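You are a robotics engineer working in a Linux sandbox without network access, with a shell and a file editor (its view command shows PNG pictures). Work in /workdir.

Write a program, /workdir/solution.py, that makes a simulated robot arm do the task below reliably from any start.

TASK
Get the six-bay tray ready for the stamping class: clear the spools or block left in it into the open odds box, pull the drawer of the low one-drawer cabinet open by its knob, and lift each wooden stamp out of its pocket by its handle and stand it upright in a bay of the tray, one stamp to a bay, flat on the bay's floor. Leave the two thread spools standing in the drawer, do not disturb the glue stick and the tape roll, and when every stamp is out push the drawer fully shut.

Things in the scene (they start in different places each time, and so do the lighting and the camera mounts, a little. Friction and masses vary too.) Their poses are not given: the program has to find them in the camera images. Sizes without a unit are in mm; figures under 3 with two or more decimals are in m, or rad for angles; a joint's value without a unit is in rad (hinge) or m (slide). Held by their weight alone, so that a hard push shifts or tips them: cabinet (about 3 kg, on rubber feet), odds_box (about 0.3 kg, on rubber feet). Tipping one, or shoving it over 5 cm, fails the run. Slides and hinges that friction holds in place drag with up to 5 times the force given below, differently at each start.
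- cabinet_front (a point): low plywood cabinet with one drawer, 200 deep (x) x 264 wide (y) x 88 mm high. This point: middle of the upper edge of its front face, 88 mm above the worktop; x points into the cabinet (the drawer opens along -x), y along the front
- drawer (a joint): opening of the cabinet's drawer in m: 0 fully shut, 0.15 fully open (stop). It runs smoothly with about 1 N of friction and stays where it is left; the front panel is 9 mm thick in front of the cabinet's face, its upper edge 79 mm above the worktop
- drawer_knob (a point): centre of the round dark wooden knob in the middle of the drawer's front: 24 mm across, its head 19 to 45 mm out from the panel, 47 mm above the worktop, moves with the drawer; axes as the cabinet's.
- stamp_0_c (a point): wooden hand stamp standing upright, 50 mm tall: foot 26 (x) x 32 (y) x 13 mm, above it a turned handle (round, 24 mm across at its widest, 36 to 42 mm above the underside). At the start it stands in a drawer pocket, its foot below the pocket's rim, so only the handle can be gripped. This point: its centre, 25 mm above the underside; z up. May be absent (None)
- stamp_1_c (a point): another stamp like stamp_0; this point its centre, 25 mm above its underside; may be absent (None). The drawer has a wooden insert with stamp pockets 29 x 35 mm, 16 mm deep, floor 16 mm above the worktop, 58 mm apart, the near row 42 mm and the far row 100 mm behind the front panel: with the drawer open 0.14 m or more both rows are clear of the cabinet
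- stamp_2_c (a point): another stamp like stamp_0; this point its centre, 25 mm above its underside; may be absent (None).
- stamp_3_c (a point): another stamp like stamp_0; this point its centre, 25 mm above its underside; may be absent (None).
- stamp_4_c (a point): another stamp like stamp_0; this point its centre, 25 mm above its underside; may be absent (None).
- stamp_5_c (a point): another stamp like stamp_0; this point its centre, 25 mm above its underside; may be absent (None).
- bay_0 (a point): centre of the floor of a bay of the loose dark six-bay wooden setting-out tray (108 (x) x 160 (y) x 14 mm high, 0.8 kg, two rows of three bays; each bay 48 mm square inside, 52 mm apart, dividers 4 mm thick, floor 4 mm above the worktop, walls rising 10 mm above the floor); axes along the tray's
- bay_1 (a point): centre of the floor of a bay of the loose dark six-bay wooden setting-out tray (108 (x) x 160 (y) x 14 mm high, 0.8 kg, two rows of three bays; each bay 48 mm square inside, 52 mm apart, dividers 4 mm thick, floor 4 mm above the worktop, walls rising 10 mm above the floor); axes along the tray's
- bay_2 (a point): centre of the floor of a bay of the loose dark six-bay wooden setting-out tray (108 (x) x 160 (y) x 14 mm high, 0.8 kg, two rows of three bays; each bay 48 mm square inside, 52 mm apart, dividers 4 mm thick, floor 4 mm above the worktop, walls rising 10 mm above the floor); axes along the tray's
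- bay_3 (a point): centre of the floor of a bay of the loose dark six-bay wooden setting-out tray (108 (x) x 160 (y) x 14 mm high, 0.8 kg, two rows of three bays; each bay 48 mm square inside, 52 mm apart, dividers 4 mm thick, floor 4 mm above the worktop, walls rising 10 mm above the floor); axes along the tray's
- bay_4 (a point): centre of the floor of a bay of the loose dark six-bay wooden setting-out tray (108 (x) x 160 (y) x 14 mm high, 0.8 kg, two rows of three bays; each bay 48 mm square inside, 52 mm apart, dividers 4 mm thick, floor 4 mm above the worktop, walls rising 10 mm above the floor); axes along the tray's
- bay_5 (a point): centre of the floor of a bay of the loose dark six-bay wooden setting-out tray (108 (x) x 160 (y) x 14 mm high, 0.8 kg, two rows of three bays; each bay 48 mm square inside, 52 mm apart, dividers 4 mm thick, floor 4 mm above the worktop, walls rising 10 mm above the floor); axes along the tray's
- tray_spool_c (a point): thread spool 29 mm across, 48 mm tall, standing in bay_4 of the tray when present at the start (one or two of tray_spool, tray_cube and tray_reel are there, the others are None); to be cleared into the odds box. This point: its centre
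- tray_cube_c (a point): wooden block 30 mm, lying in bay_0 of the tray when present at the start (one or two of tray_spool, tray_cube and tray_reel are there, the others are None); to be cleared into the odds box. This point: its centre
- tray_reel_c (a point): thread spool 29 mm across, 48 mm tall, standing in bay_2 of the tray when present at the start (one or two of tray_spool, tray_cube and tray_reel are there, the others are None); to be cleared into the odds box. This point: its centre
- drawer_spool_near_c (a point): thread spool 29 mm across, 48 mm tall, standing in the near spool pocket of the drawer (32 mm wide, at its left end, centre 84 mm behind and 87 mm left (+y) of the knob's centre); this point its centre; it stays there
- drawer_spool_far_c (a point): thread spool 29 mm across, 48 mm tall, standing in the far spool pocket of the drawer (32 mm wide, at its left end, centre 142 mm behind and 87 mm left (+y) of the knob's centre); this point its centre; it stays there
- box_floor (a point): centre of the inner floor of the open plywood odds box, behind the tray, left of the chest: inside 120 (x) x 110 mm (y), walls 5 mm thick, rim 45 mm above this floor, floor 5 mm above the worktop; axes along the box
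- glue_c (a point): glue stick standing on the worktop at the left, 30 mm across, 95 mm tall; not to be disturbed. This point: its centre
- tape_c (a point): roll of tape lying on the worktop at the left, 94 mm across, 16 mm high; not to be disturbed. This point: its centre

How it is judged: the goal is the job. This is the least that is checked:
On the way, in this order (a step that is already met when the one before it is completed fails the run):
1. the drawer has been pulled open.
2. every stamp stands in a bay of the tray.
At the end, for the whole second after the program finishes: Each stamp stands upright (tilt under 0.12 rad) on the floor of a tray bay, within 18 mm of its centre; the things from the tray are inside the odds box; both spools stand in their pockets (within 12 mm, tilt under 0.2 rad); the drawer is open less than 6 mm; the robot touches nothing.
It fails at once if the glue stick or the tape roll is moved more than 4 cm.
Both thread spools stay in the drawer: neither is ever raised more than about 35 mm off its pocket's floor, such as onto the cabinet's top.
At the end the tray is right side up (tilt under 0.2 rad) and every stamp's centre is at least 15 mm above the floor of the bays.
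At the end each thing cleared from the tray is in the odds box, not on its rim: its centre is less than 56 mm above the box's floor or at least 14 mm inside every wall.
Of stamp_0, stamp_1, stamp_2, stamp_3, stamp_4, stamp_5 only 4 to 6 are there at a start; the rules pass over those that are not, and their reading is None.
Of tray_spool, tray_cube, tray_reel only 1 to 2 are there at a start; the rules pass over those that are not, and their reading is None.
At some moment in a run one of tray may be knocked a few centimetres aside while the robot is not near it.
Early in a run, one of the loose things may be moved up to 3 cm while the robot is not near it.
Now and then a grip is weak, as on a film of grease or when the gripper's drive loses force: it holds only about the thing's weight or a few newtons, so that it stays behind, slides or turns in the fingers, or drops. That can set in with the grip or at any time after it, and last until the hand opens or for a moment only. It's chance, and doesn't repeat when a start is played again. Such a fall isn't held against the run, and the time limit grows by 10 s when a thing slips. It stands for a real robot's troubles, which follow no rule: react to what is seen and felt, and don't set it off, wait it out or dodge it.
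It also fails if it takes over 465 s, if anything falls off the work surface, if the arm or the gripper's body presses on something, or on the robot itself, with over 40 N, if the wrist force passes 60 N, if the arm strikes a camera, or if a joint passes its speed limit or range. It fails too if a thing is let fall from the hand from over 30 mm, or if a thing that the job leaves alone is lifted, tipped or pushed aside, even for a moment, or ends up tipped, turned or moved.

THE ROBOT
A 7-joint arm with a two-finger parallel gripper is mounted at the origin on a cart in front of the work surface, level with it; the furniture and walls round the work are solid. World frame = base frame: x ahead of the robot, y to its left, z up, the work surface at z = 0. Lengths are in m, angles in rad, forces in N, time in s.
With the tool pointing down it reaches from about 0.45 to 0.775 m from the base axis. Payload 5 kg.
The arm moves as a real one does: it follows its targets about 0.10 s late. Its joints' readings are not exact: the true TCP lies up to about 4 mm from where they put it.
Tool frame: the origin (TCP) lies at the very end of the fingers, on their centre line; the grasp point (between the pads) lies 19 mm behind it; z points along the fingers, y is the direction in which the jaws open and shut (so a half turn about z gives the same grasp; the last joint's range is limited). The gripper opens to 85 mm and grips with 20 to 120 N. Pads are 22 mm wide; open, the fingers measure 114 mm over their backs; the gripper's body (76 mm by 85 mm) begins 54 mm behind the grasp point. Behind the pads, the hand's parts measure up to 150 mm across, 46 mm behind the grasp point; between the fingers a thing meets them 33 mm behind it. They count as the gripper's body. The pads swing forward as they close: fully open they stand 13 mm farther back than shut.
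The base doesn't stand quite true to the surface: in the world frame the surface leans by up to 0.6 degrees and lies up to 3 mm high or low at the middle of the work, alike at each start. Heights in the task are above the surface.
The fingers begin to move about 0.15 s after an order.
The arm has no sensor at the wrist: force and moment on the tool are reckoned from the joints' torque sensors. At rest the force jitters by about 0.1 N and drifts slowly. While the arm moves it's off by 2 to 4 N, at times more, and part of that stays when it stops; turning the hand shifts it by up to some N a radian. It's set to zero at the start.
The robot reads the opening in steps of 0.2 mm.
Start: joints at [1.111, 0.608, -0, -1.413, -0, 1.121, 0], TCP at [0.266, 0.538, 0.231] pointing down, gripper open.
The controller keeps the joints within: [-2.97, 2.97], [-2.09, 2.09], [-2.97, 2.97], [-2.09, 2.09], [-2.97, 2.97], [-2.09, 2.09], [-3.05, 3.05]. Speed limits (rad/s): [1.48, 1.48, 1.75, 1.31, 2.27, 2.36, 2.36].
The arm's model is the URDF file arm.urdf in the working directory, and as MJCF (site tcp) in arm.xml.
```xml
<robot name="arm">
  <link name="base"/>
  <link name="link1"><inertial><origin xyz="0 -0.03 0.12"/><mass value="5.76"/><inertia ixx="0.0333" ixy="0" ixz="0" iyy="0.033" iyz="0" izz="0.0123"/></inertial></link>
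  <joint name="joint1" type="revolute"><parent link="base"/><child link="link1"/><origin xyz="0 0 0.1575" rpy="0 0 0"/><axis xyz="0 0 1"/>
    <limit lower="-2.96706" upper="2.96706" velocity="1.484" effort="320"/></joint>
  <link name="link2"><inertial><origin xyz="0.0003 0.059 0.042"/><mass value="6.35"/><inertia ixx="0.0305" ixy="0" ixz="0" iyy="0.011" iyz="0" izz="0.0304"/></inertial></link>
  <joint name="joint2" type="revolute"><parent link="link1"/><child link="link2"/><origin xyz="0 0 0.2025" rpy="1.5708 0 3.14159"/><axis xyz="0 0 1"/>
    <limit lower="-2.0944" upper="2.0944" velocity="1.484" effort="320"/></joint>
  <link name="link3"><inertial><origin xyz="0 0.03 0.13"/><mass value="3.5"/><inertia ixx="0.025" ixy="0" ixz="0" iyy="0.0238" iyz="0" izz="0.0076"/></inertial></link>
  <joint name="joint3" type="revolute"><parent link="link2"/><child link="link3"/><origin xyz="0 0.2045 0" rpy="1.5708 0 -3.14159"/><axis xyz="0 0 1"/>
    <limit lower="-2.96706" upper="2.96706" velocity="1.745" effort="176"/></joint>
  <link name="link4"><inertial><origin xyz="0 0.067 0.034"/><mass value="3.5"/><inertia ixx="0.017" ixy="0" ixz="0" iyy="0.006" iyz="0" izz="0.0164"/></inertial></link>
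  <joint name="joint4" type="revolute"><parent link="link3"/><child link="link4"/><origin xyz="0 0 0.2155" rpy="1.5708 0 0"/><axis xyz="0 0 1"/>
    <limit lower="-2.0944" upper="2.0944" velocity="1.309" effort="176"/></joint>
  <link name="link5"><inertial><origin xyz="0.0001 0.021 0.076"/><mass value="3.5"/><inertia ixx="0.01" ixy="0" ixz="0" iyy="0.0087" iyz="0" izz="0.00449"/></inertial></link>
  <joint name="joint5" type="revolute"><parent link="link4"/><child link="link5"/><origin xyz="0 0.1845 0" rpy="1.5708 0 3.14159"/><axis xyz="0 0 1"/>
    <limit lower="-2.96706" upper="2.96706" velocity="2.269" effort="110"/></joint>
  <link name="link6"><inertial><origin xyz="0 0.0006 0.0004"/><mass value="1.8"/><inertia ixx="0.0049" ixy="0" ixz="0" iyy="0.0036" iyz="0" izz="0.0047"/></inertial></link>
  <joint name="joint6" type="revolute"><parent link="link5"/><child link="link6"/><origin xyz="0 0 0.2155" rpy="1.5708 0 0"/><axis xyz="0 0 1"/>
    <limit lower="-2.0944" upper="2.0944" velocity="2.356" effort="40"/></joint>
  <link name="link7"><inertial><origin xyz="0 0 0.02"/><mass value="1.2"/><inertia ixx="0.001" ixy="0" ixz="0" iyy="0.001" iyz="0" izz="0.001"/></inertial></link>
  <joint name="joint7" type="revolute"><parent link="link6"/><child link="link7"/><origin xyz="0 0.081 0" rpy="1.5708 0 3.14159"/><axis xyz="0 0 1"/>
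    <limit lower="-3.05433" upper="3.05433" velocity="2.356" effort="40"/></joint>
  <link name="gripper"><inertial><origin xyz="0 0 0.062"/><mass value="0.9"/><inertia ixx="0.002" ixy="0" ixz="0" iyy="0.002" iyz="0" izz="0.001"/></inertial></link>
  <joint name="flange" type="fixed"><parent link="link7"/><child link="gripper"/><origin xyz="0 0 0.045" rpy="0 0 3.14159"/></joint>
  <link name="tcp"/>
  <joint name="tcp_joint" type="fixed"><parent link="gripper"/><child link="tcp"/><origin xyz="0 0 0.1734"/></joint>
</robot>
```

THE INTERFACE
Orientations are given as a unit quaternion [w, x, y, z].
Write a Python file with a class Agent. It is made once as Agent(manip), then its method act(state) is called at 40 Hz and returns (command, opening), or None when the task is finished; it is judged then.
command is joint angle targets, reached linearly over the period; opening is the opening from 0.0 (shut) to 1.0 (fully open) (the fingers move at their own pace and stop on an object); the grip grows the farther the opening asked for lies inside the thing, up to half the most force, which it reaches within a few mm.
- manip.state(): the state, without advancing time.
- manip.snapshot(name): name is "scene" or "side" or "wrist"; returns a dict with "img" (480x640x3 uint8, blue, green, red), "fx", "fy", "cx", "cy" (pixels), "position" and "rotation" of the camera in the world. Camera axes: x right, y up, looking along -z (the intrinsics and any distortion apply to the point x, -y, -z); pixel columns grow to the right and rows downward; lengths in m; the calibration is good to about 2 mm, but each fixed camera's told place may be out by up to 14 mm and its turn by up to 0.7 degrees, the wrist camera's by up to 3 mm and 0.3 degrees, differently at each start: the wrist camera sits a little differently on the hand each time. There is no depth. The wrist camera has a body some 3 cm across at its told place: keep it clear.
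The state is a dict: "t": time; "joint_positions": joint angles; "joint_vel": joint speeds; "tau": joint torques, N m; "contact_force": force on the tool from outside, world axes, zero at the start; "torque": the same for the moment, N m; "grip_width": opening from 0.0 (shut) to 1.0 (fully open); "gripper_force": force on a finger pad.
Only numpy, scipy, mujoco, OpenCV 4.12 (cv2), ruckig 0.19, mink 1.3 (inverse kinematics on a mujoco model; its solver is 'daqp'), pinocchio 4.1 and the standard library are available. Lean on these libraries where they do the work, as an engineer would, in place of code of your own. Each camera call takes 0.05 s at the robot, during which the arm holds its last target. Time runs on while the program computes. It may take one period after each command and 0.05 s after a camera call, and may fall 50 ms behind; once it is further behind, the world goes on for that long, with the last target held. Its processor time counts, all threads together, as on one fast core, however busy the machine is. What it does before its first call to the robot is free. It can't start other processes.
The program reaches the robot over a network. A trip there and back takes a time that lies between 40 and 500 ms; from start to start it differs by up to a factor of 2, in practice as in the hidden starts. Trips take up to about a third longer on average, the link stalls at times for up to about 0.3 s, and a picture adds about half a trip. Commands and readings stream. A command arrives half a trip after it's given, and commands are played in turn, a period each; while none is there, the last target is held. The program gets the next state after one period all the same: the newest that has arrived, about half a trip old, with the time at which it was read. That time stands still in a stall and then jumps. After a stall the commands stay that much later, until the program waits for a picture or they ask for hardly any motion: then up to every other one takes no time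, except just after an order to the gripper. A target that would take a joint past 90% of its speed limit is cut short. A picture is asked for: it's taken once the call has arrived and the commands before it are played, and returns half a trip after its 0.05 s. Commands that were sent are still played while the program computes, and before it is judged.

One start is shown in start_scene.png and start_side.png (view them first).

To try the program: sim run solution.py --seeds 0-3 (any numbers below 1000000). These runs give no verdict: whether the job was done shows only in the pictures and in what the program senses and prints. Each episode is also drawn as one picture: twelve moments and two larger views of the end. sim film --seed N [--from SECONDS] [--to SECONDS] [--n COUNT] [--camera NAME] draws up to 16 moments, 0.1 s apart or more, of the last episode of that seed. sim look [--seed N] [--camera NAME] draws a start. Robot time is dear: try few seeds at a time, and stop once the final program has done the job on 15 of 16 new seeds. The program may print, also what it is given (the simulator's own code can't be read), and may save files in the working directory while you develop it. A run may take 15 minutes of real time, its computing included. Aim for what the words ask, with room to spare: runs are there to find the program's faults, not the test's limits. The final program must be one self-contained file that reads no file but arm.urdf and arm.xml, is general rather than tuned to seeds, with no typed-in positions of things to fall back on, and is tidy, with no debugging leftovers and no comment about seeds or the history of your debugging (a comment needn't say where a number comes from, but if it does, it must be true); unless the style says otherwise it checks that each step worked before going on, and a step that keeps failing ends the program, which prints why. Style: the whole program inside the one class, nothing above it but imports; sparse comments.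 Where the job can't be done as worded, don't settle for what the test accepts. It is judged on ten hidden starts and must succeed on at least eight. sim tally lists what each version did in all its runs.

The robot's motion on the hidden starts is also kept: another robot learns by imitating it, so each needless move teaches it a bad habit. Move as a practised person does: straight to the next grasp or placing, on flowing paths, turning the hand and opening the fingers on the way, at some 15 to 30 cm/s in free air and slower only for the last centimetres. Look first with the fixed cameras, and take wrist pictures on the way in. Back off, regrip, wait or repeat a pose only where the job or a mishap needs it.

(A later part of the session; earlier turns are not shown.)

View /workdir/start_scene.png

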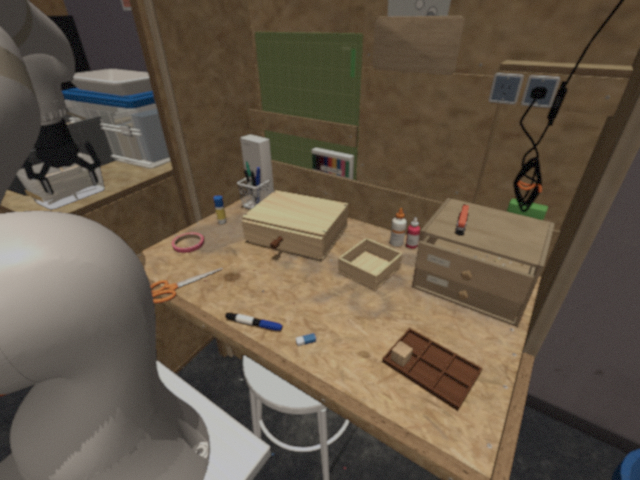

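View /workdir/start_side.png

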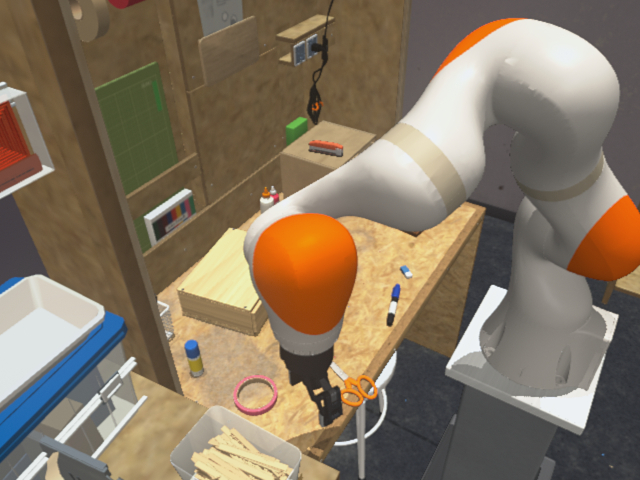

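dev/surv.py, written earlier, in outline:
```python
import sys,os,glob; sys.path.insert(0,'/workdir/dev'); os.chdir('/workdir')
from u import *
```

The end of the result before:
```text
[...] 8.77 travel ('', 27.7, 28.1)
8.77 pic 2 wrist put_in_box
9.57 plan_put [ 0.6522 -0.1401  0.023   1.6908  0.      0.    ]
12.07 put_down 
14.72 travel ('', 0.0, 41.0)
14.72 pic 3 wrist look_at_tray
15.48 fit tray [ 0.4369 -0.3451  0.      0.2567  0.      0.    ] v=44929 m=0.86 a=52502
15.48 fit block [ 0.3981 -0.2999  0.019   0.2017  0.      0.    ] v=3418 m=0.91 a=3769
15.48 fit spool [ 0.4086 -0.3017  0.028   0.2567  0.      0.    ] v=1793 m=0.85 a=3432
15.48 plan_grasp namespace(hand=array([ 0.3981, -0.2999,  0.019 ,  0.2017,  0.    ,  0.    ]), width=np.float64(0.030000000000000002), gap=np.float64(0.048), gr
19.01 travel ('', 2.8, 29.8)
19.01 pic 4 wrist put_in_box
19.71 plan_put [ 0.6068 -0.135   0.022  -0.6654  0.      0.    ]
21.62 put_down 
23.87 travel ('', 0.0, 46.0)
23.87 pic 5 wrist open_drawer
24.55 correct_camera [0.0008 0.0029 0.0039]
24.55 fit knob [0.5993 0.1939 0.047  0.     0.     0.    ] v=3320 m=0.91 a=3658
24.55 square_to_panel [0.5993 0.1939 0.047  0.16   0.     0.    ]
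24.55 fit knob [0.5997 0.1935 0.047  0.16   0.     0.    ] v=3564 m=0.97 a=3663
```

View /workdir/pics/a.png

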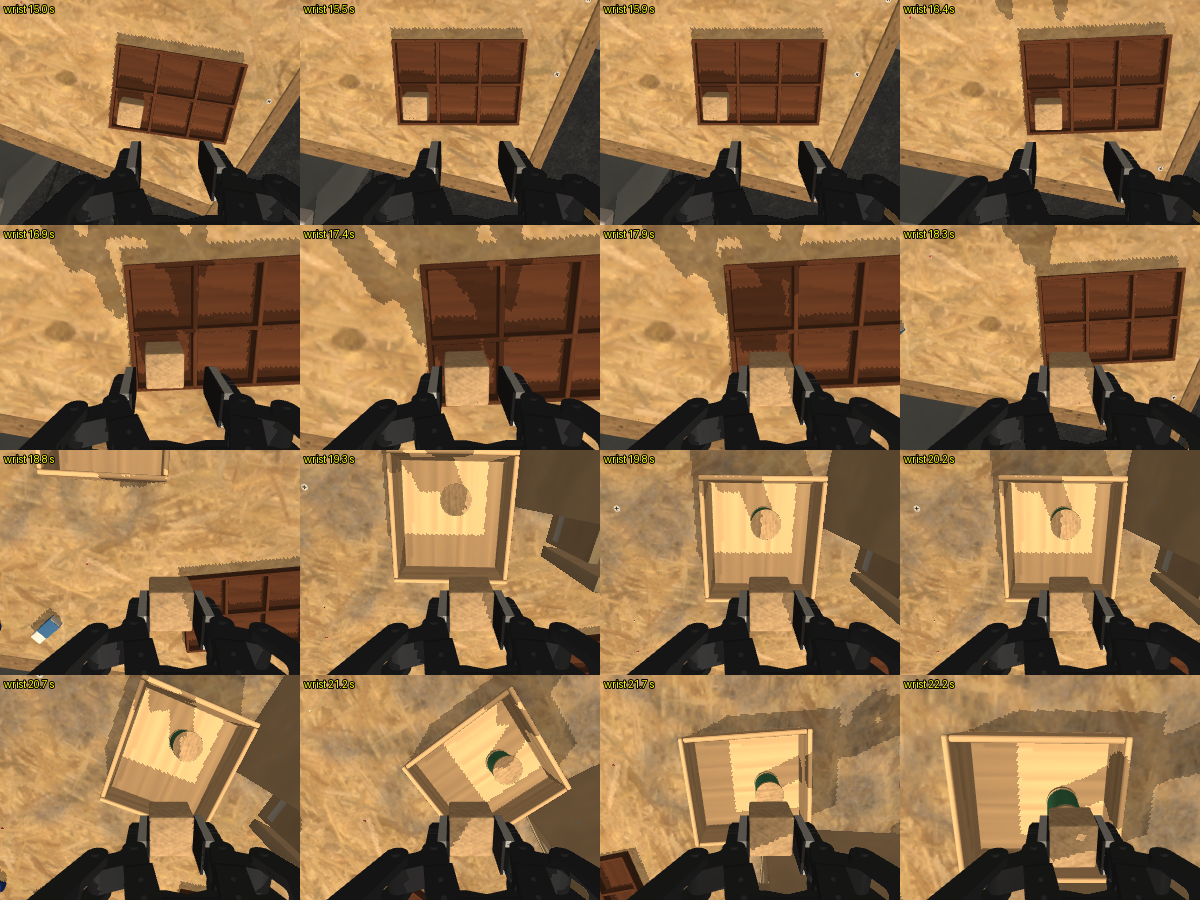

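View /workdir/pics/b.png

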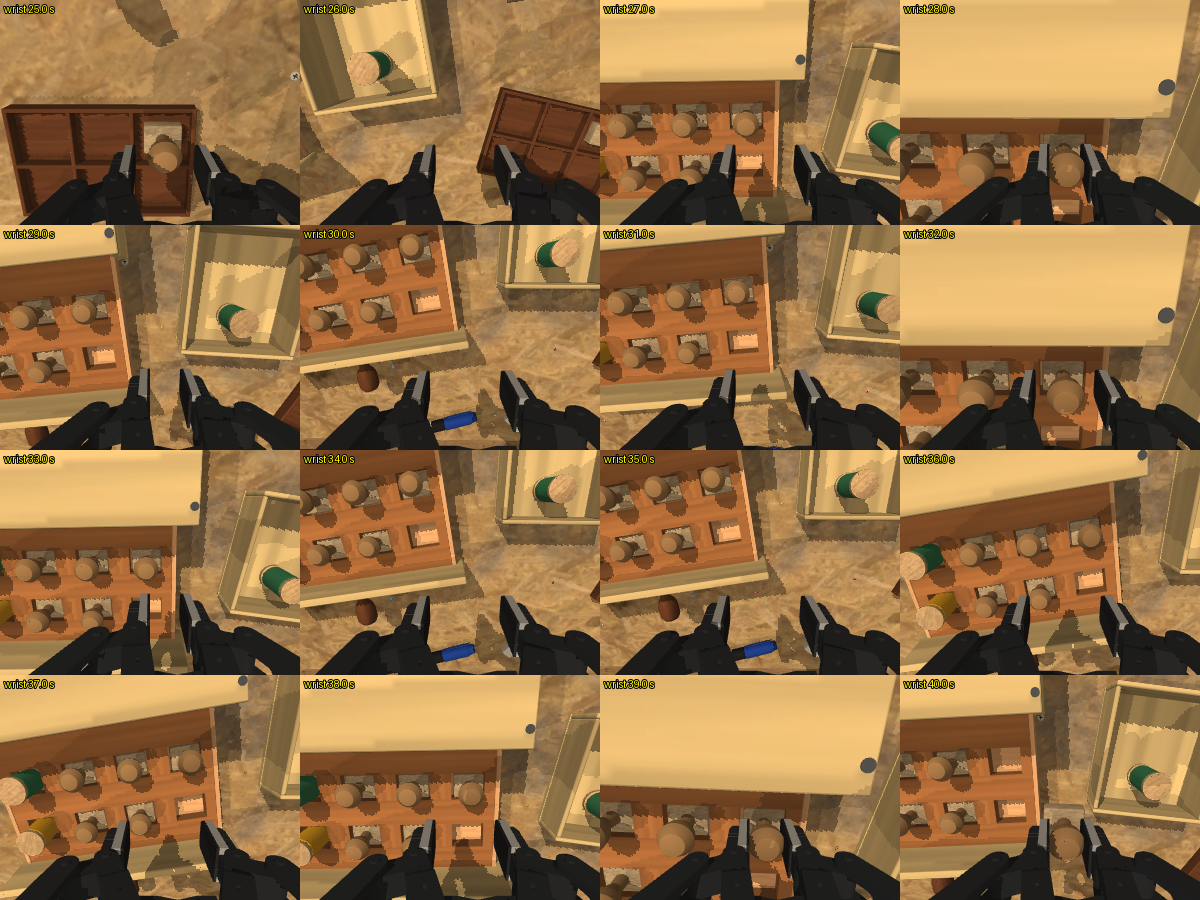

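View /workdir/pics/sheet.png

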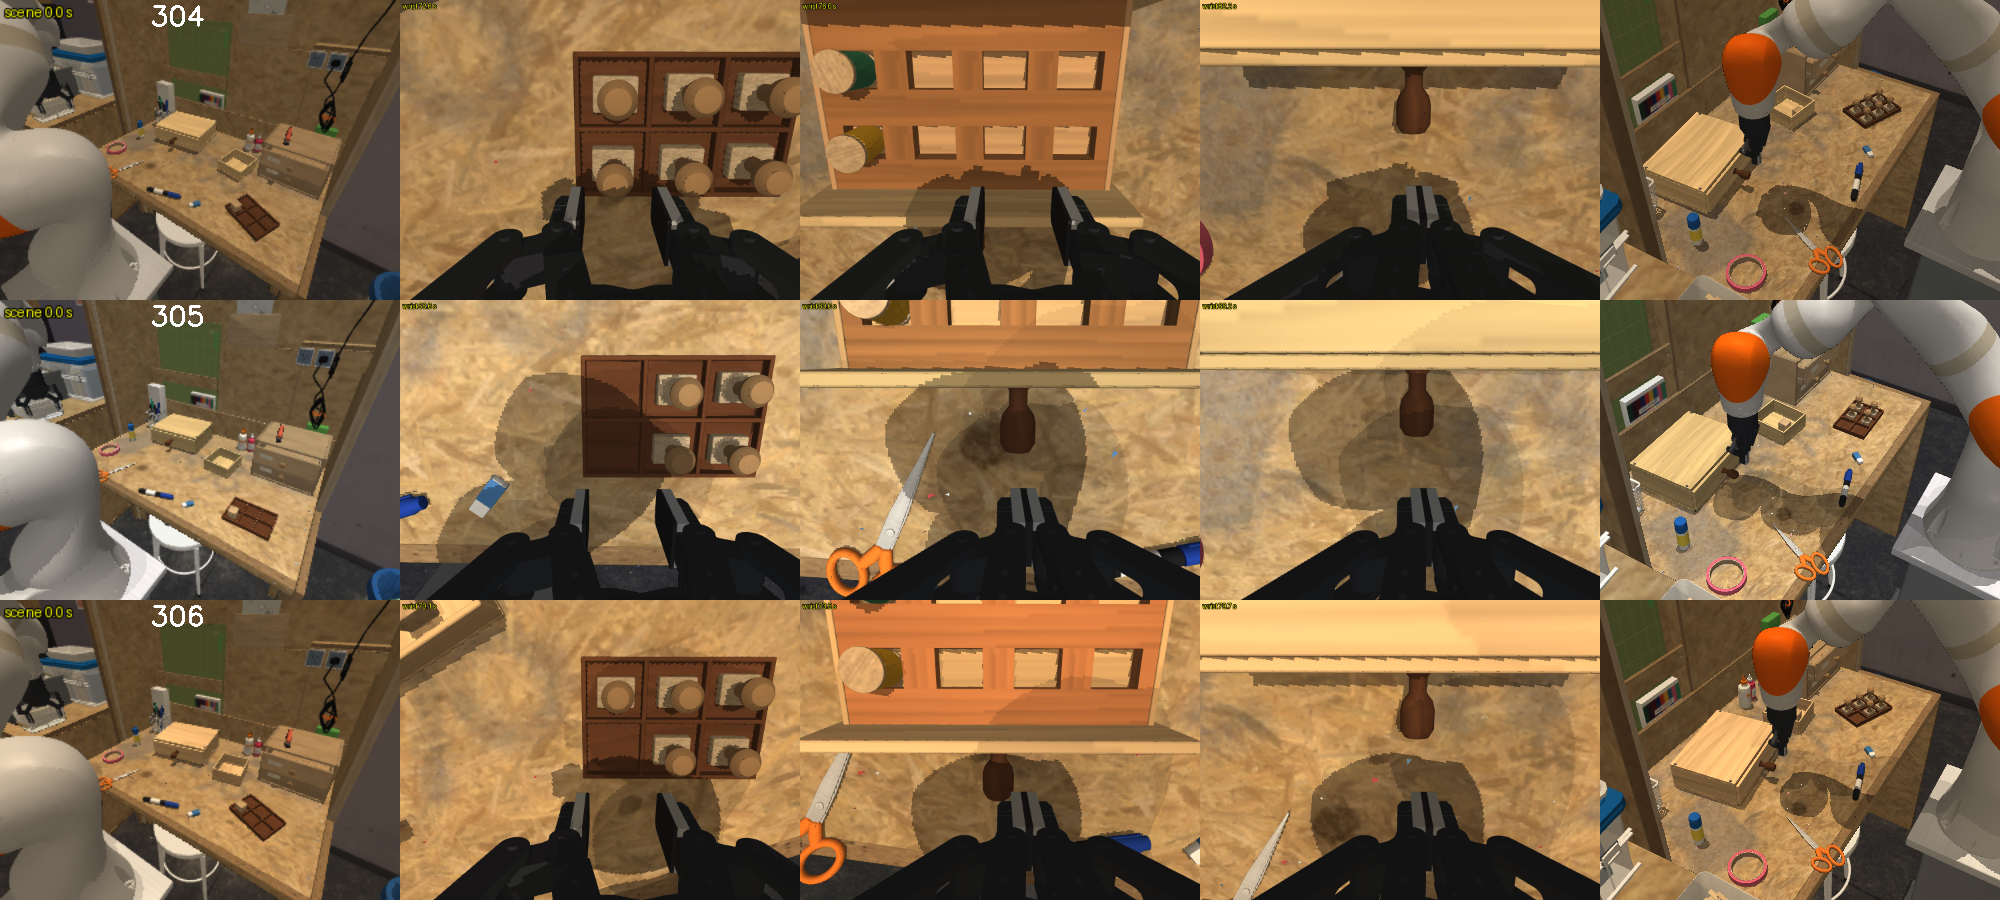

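```bash
cd /workdir && cat > dev/pk.py <<'E'
from surv import *
from types import SimpleNamespace as S
ims=[]
for f in sorted(glob.glob('data/r*/*.pkl')):
    d=pickle.load(open(f,'rb'))
    if d.get('by')!='look_in_drawer': continue
    s=f.split('/')[1]; first=not d['attrs'].get('colours') or 'foot' not in d['attrs']['colours']
    if first: col={}
    d['attrs']['colours']=col
    A=agent(); v=load(A,d)
    strip = A.top_view(v, v.votes["dark"], A.shift(A.at_height(A.shift(A.knob, 0.041), 0.032), 0.03), (120, 200), 0.0005)
    rows = np.flatnonzero((strip > 0).sum(1) > np.maximum((strip < 0).sum(1), 100))
    if not len(rows): continue
    A.knob = A.shift(A.knob, 0.0005 * rows[0] - 0.03)
    n=len(A.find_stamps(v)); col=A.colours
    if not col: print(f,'none'); continue
    st=[S(kind='stamp',pose=A.shift(A.knob,x,y,.008)) for x,y in A.POCKETS]
    def hv(t):
        w,m=A.draw(v,'stamp',t.pose); return v.votes['handle'][w][m['handle']].mean()
    print(f[5:-4].ljust(9),n,'diff',*['%5.2f'%(A.colour_of(v,t,'handle')[0]-A.colour_of(v,t,'foot')[0]) for t in st],' fit',*['%5.2f'%A.fit([v],'stamp',t.pose,(.0015,.0015)).match for t in st],' h',*['%5.2f'%hv(t) for t in st],' w',*['%5.2f'%((A.colour_of(v,t,'handle')[0]-col['foot'][0])/(col['handle'][0]-col['foot'][0])) for t in st])
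    if s=='r301': ims+=[d['img'],cv2.applyColorMap(((v.warm-.15)*500).clip(0,255).astype(np.uint8),cv2.COLORMAP_JET),(np.dstack([v.votes[k] for k in('dark','foot','handle')]).clip(0)*255).astype(np.uint8)]; print(col)
d=pic(301,5); A=agent(); v=load(A,d); ims+=[d['img'],cv2.applyColorMap(((v.warm-.15)*500).clip(0,255).astype(np.uint8),cv2.COLORMAP_JET),(np.dstack([v.votes[k] for k in('dark','foot','handle')]).clip(0)*255).astype(np.uint8)]
mont(ims,3,1)
E
cd dev; python pk.py
```

View /workdir/pics/m.png

```text
r1/008    2 diff  0.00   nan  0.09   nan  0.15   nan  fit -0.71  0.00  0.44  0.00  0.71  0.00  h  0.05   nan  0.90   nan  0.84   nan  w  0.68   nan  1.02   nan  0.98   nan
r1/010    4 diff  0.07  0.09  0.13 -0.01  0.13  0.15  fit -0.89  0.46  0.76 -0.69  0.72  0.73  h -0.30  0.81  0.68  0.39  0.70  0.81  w  1.26  1.02  1.03  0.63  0.91  0.96
r100/006  6 diff  0.15  0.15  0.15  0.13  0.13  0.12  fit  0.50  0.68  0.58  0.63  0.48  0.64  h  0.80  0.82  0.82  0.96  0.88  0.95  w  0.99  0.99  1.00  1.00  1.02  1.06
r100/015  0 diff  0.04 -0.00 -0.00 -0.02  0.06 -0.00  fit -0.97 -0.93 -0.94 -0.87 -0.95 -0.95  h -0.11  0.32  0.02  0.62 -0.15  0.36  w  0.92  0.60  0.60  0.58  1.02  0.60
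r110/006  5 diff  0.15  0.15  0.15  0.13  0.15  0.01  fit  0.47  0.64  0.55  0.54  0.51 -1.00  h  0.86  0.87  0.84  0.97  0.86  0.66  w  1.00  1.00  1.00  1.00  1.00  0.98
r110/013  0 diff  0.08 -0.01 -0.00 -0.00  0.03  0.01  fit -1.00 -1.00 -1.00 -1.00 -1.00 -1.00  h  0.01  0.49  0.25  0.97  0.07  0.62  w  1.57  0.91  0.99  0.94  1.21  0.98
r111/006  6 diff  0.13  0.12  0.11  0.12  0.13  0.14  fit  0.50  0.61  0.58  0.51  0.59  0.76  h  0.82  0.87  0.82  0.97  0.82  0.86  w  1.02  1.06  0.98  1.06  0.94  0.92
r111/015  0 diff  0.03 -0.01 -0.00  0.00  0.00 -0.00  fit -1.00 -1.00 -1.00 -1.00 -1.00 -1.00  h  0.06  0.54  0.29  0.97  0.12  0.64  w  1.12  0.86  0.89  0.92  0.89  0.77
r12/006   4 diff  0.15  0.15  0.15  0.00  0.15 -0.00  fit  0.55  0.68  0.64 -1.00  0.58 -1.00  h  0.88  0.90  0.88  0.97  0.83  0.74  w  1.00  0.95  1.00  0.88  1.00  0.85
r12/012   0 diff  0.05  0.00  0.00  0.00  0.00 -0.00  fit -1.00 -0.91 -1.00 -1.00 -1.00 -1.00  h  0.06  0.44  0.31  0.98  0.18  0.73  w  1.20  0.75  0.90  0.88  0.92  0.85
r13/004   4 diff  0.05 -0.00  0.14  0.12  0.14  0.14  fit -1.00 -1.00  0.63  0.54  0.55  0.76  h  0.04  0.39  0.81  0.96  0.86  0.91  w  1.25  0.90  0.99  0.99  1.03  1.01
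r13/009   1 diff  0.11  0.00  0.01  0.12  0.04 -0.00  fit -1.00 -1.00 -1.00  0.57 -1.00 -1.00  h -0.00  0.44  0.24  0.99  0.06  0.62  w  1.69  0.90  0.92  0.99  1.16  0.89
r14/006   5 diff  0.10  0.14  0.13 -0.00  0.14  0.14  fit  0.38  0.70  0.61 -0.99  0.62  0.84  h  0.91  0.88  0.86  0.96  0.83  0.86  w  1.01  1.04  1.00  0.67  0.90  0.92
r15/004   4 diff  0.05  0.13  0.14  0.12  0.01  0.15  fit -0.80  0.72  0.59  0.70 -1.00  0.69  h -0.69  0.88  0.88  0.99 -0.04  0.89  w  0.87  0.89  1.01  0.99  0.73  1.10
r15/011   0 diff  0.11  0.01 -0.00 -0.01  0.03 -0.00  fit -0.77 -0.51 -1.00 -0.39 -1.00 -0.59  h -0.71 -0.51  0.19  0.17 -0.05  0.36  w  1.28  0.43  0.67  0.48  0.84  0.71
r16/004   4 diff  0.11 -0.00  0.13 -0.01  0.14  0.15  fit  0.40 -0.99  0.53 -0.85  0.46  0.68  h  0.86  0.45  0.85  0.85  0.91  0.91  w  0.99  0.74  1.01  0.64  1.02  0.93
r16/010   0 diff  0.07 -0.00  0.03 -0.01  0.06 -0.01  fit -0.99 -0.99 -0.97 -0.86 -0.96 -0.97  h -0.06  0.48  0.17  0.82 -0.61 -0.11  w  1.21  0.74  0.91  0.64  1.09  0.53
r17/006   4 diff  0.15  0.00  0.16  0.14  0.15 -0.01  fit  0.52 -0.89  0.65  0.67  0.56 -0.59  h  0.84  0.47  0.83  0.97  0.85 -0.03  w  1.00  0.72  1.00  1.00  1.00  0.48
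r17/013   0 diff  0.02  0.00  0.00 -0.02  0.01 -0.01  fit -1.00 -1.00 -1.00 -0.64 -1.00 -0.50  h  0.07  0.60  0.36  0.38  0.18 -0.01  w  0.88  0.73  0.73  0.53  0.81  0.51
r19/008   4 diff  0.15  0.14  0.14 -0.00  0.13  0.00  fit  0.49  0.64  0.56 -1.00  0.46 -1.00  h  0.81  0.87  0.82  0.98  0.85  0.67  w  1.00  0.98  1.00  1.04  1.06  1.06
r19/022   0 diff  0.06 -0.02  0.00 -0.00  0.01  0.00  fit -1.00 -0.95 -1.00 -1.00 -1.00 -1.00  h  0.01  0.42  0.28  0.98  0.11  0.68  w  1.43  0.92  1.05  1.05  1.22  1.06
r2/008    2 diff -0.01   nan  0.14   nan  0.16   nan  fit -1.00  0.00  0.65  0.00  0.79  0.00  h  0.56   nan  0.91   nan  0.91   nan  w  0.78   nan  1.00   nan  1.00   nan
r2/010    2 diff -0.01  0.16  0.14  0.15  0.15  0.16  fit -1.00  0.69  0.75  0.82  0.83  0.84  h  0.54  0.71  0.89  0.81  0.88  0.83  w  0.75  1.00  0.98  0.99  0.97  0.98
r2/012    5 diff  0.07  0.16  0.15  0.14  0.15  0.15  fit -1.00  0.73  0.64  0.66  0.62  0.82  h  0.07  0.85  0.84  0.98  0.86  0.91  w  1.29  0.94  0.93  0.93  0.93  0.93
r2/035    0 diff  0.07 -0.00 -0.01 -0.01  0.04  0.04  fit -1.00 -0.96 -1.00 -0.63 -1.00 -0.42  h  0.05  0.34  0.27  0.44  0.11  0.22  w  1.31  0.69  0.76  0.66  1.04  0.80
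r20/006   5 diff  0.14  0.14  0.12  0.11  0.13 -0.02  fit  0.53  0.76  0.59  0.55  0.52 -1.00  h  0.88  0.94  0.84  0.96  0.79  0.74  w  0.97  0.97  1.01  1.02  1.00  0.79
r20/014   0 diff  0.17  0.01  0.00 -0.00  0.01 -0.01  fit -1.00 -1.00 -1.00 -1.00 -1.00 -1.00  h -0.05  0.41  0.22  0.94  0.10  0.69  w  2.17  0.82  0.96  0.90  1.03  0.86
r205/004  5 diff  0.01  0.15  0.14  0.14  0.15  0.15  fit -1.00  0.70  0.57  0.63  0.57  0.74  h  0.12  0.85  0.81  0.96  0.86  0.92  w  0.98  1.00  0.99  1.01  1.00  1.00
r205/011  0 diff  0.01  0.00 -0.00 -0.00  0.00  0.00  fit -1.00 -1.00 -1.00 -1.00 -1.00 -0.99  h  0.11  0.58  0.34  0.99  0.12  0.59  w  1.05  0.95  0.94  0.92  1.00  0.95
r21/006   6 diff  0.14  0.14  0.14  0.13  0.15  0.16  fit  0.49  0.68  0.59  0.60  0.55  0.77  h  0.84  0.87  0.85  0.99  0.86  0.90  w  0.99  1.00  0.99  1.01  1.05  1.00
r21/014   0 diff  0.04  0.00  0.02 -0.00  0.01 -0.00  fit -0.99 -1.00 -0.95 -0.85 -1.00 -0.90  h -0.00  0.53  0.25  0.79  0.09  0.51  w  1.24  0.95  1.09  0.90  1.19  0.91
r22/004   6 diff  0.15  0.15  0.15  0.14  0.15  0.15  fit  0.50  0.70  0.62  0.71  0.54  0.77  h  0.83  0.85  0.83  0.99  0.85  0.90  w  1.02  1.02  1.01  0.98  0.99  0.99
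r22/012   0 diff  0.08  0.00 -0.00 -0.13  0.04 -0.01  fit -0.98 -0.94 -0.99 -0.58 -0.58 -0.69  h -0.02  0.33 -0.22 -0.84 -0.58 -0.70  w  1.18  0.62  0.64 -1.04  0.74  0.10
r23/004   4 diff  0.15 -0.00  0.15 -0.00  0.15  0.15  fit  0.49 -0.99  0.60 -0.82  0.56  0.80  h  0.85  0.14  0.84  0.65  0.86  0.90  w  1.00  0.61  1.00  0.60  1.00  1.00
r23/012   0 diff  0.05 -0.00 -0.00 -0.00  0.01  0.00  fit -1.00 -0.99 -0.94 -0.75 -0.96 -0.88  h -0.15  0.18  0.09  0.60  0.06  0.52  w  0.99  0.61  0.63  0.60  0.75  0.63
r3/008    6 diff  0.14  0.14  0.13  0.12  0.14  0.15  fit  0.54  0.71  0.63  0.52  0.58  0.68  h  0.83  0.88  0.80  0.98  0.83  0.92  w  1.00  0.99  0.99  1.00  1.01  1.05
r3/017    0 diff  0.03 -0.00 -0.00 -0.00 -0.01  0.02  fit -1.00 -1.00 -1.00 -1.00 -0.99 -0.52  h  0.07  0.55  0.32  0.99 -0.25 -0.04  w  1.12  0.85  0.87  0.85  0.80  0.28
r301/004  5 diff  0.14  0.13  0.11  0.11  0.12  0.06  fit  0.43  0.60  0.31  0.37  0.40 -0.40  h  0.83  0.88  0.85  0.99  0.85  0.95  w  1.02  0.99  1.14  1.00  1.00  1.07
{'handle': array([0.3889, 0.5246], dtype=float32), 'foot': array([0.2664, 0.3347], dtype=float32)}
r6/012    5 diff  0.16 -0.02  0.16  0.15  0.16  0.16  fit  0.51 -0.78  0.64  0.66  0.58  0.73  h  0.88 -0.75  0.89  1.00  0.86  0.89  w  1.00  0.20  1.00  1.00  1.00  1.00
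r6/034    0 diff  0.10 -0.06  0.01 -0.00  0.01  0.03  fit -0.40 -0.78 -0.97 -0.15 -0.95 -0.58  h -0.63 -0.75 -0.94 -0.08 -0.93 -0.14  w  1.04  0.20  0.31  0.44  0.32  0.66
r7/006    5 diff  0.14 -0.00  0.14  0.13  0.15  0.15  fit  0.52 -1.00  0.58  0.57  0.56  0.70  h  0.88  0.44  0.88  1.00  0.89  0.92  w  0.93  0.96  0.93  1.00  1.01  1.00
r7/028    0 diff  0.05 -0.00  0.00  0.00  0.03  0.00  fit -1.00 -1.00 -1.00 -1.00 -1.00 -0.99  h  0.04  0.50  0.26  0.97  0.09  0.44  w  1.38  0.98  1.01  0.97  1.16  0.95
r8/006    4 diff  0.15  0.15  0.00  0.15  0.14  0.16  fit  0.50  0.63 -0.87  0.72 -0.88  0.75  h  0.81  0.84  0.30  0.95 -0.85  0.93  w  1.03  1.03  1.04  0.98  0.83  1.00
r8/023    0 diff  0.03 -0.00  0.00  0.00  0.14  0.04  fit -1.00 -1.00 -0.93 -0.51 -0.87 -0.79  h  0.10  0.60  0.24 -0.77 -0.84 -0.80  w  1.17  0.95  1.05 -0.47  0.93  0.02
/workdir/dev/pk.py:19: RuntimeWarning: Mean of empty slice.
  w,m=A.draw(v,'stamp',t.pose); return v.votes['handle'][w][m['handle']].mean()
numpy/_core/_methods.py:144: RuntimeWarning: invalid value encountered in divide
  ret = ret.dtype.type(ret / rcount)
```

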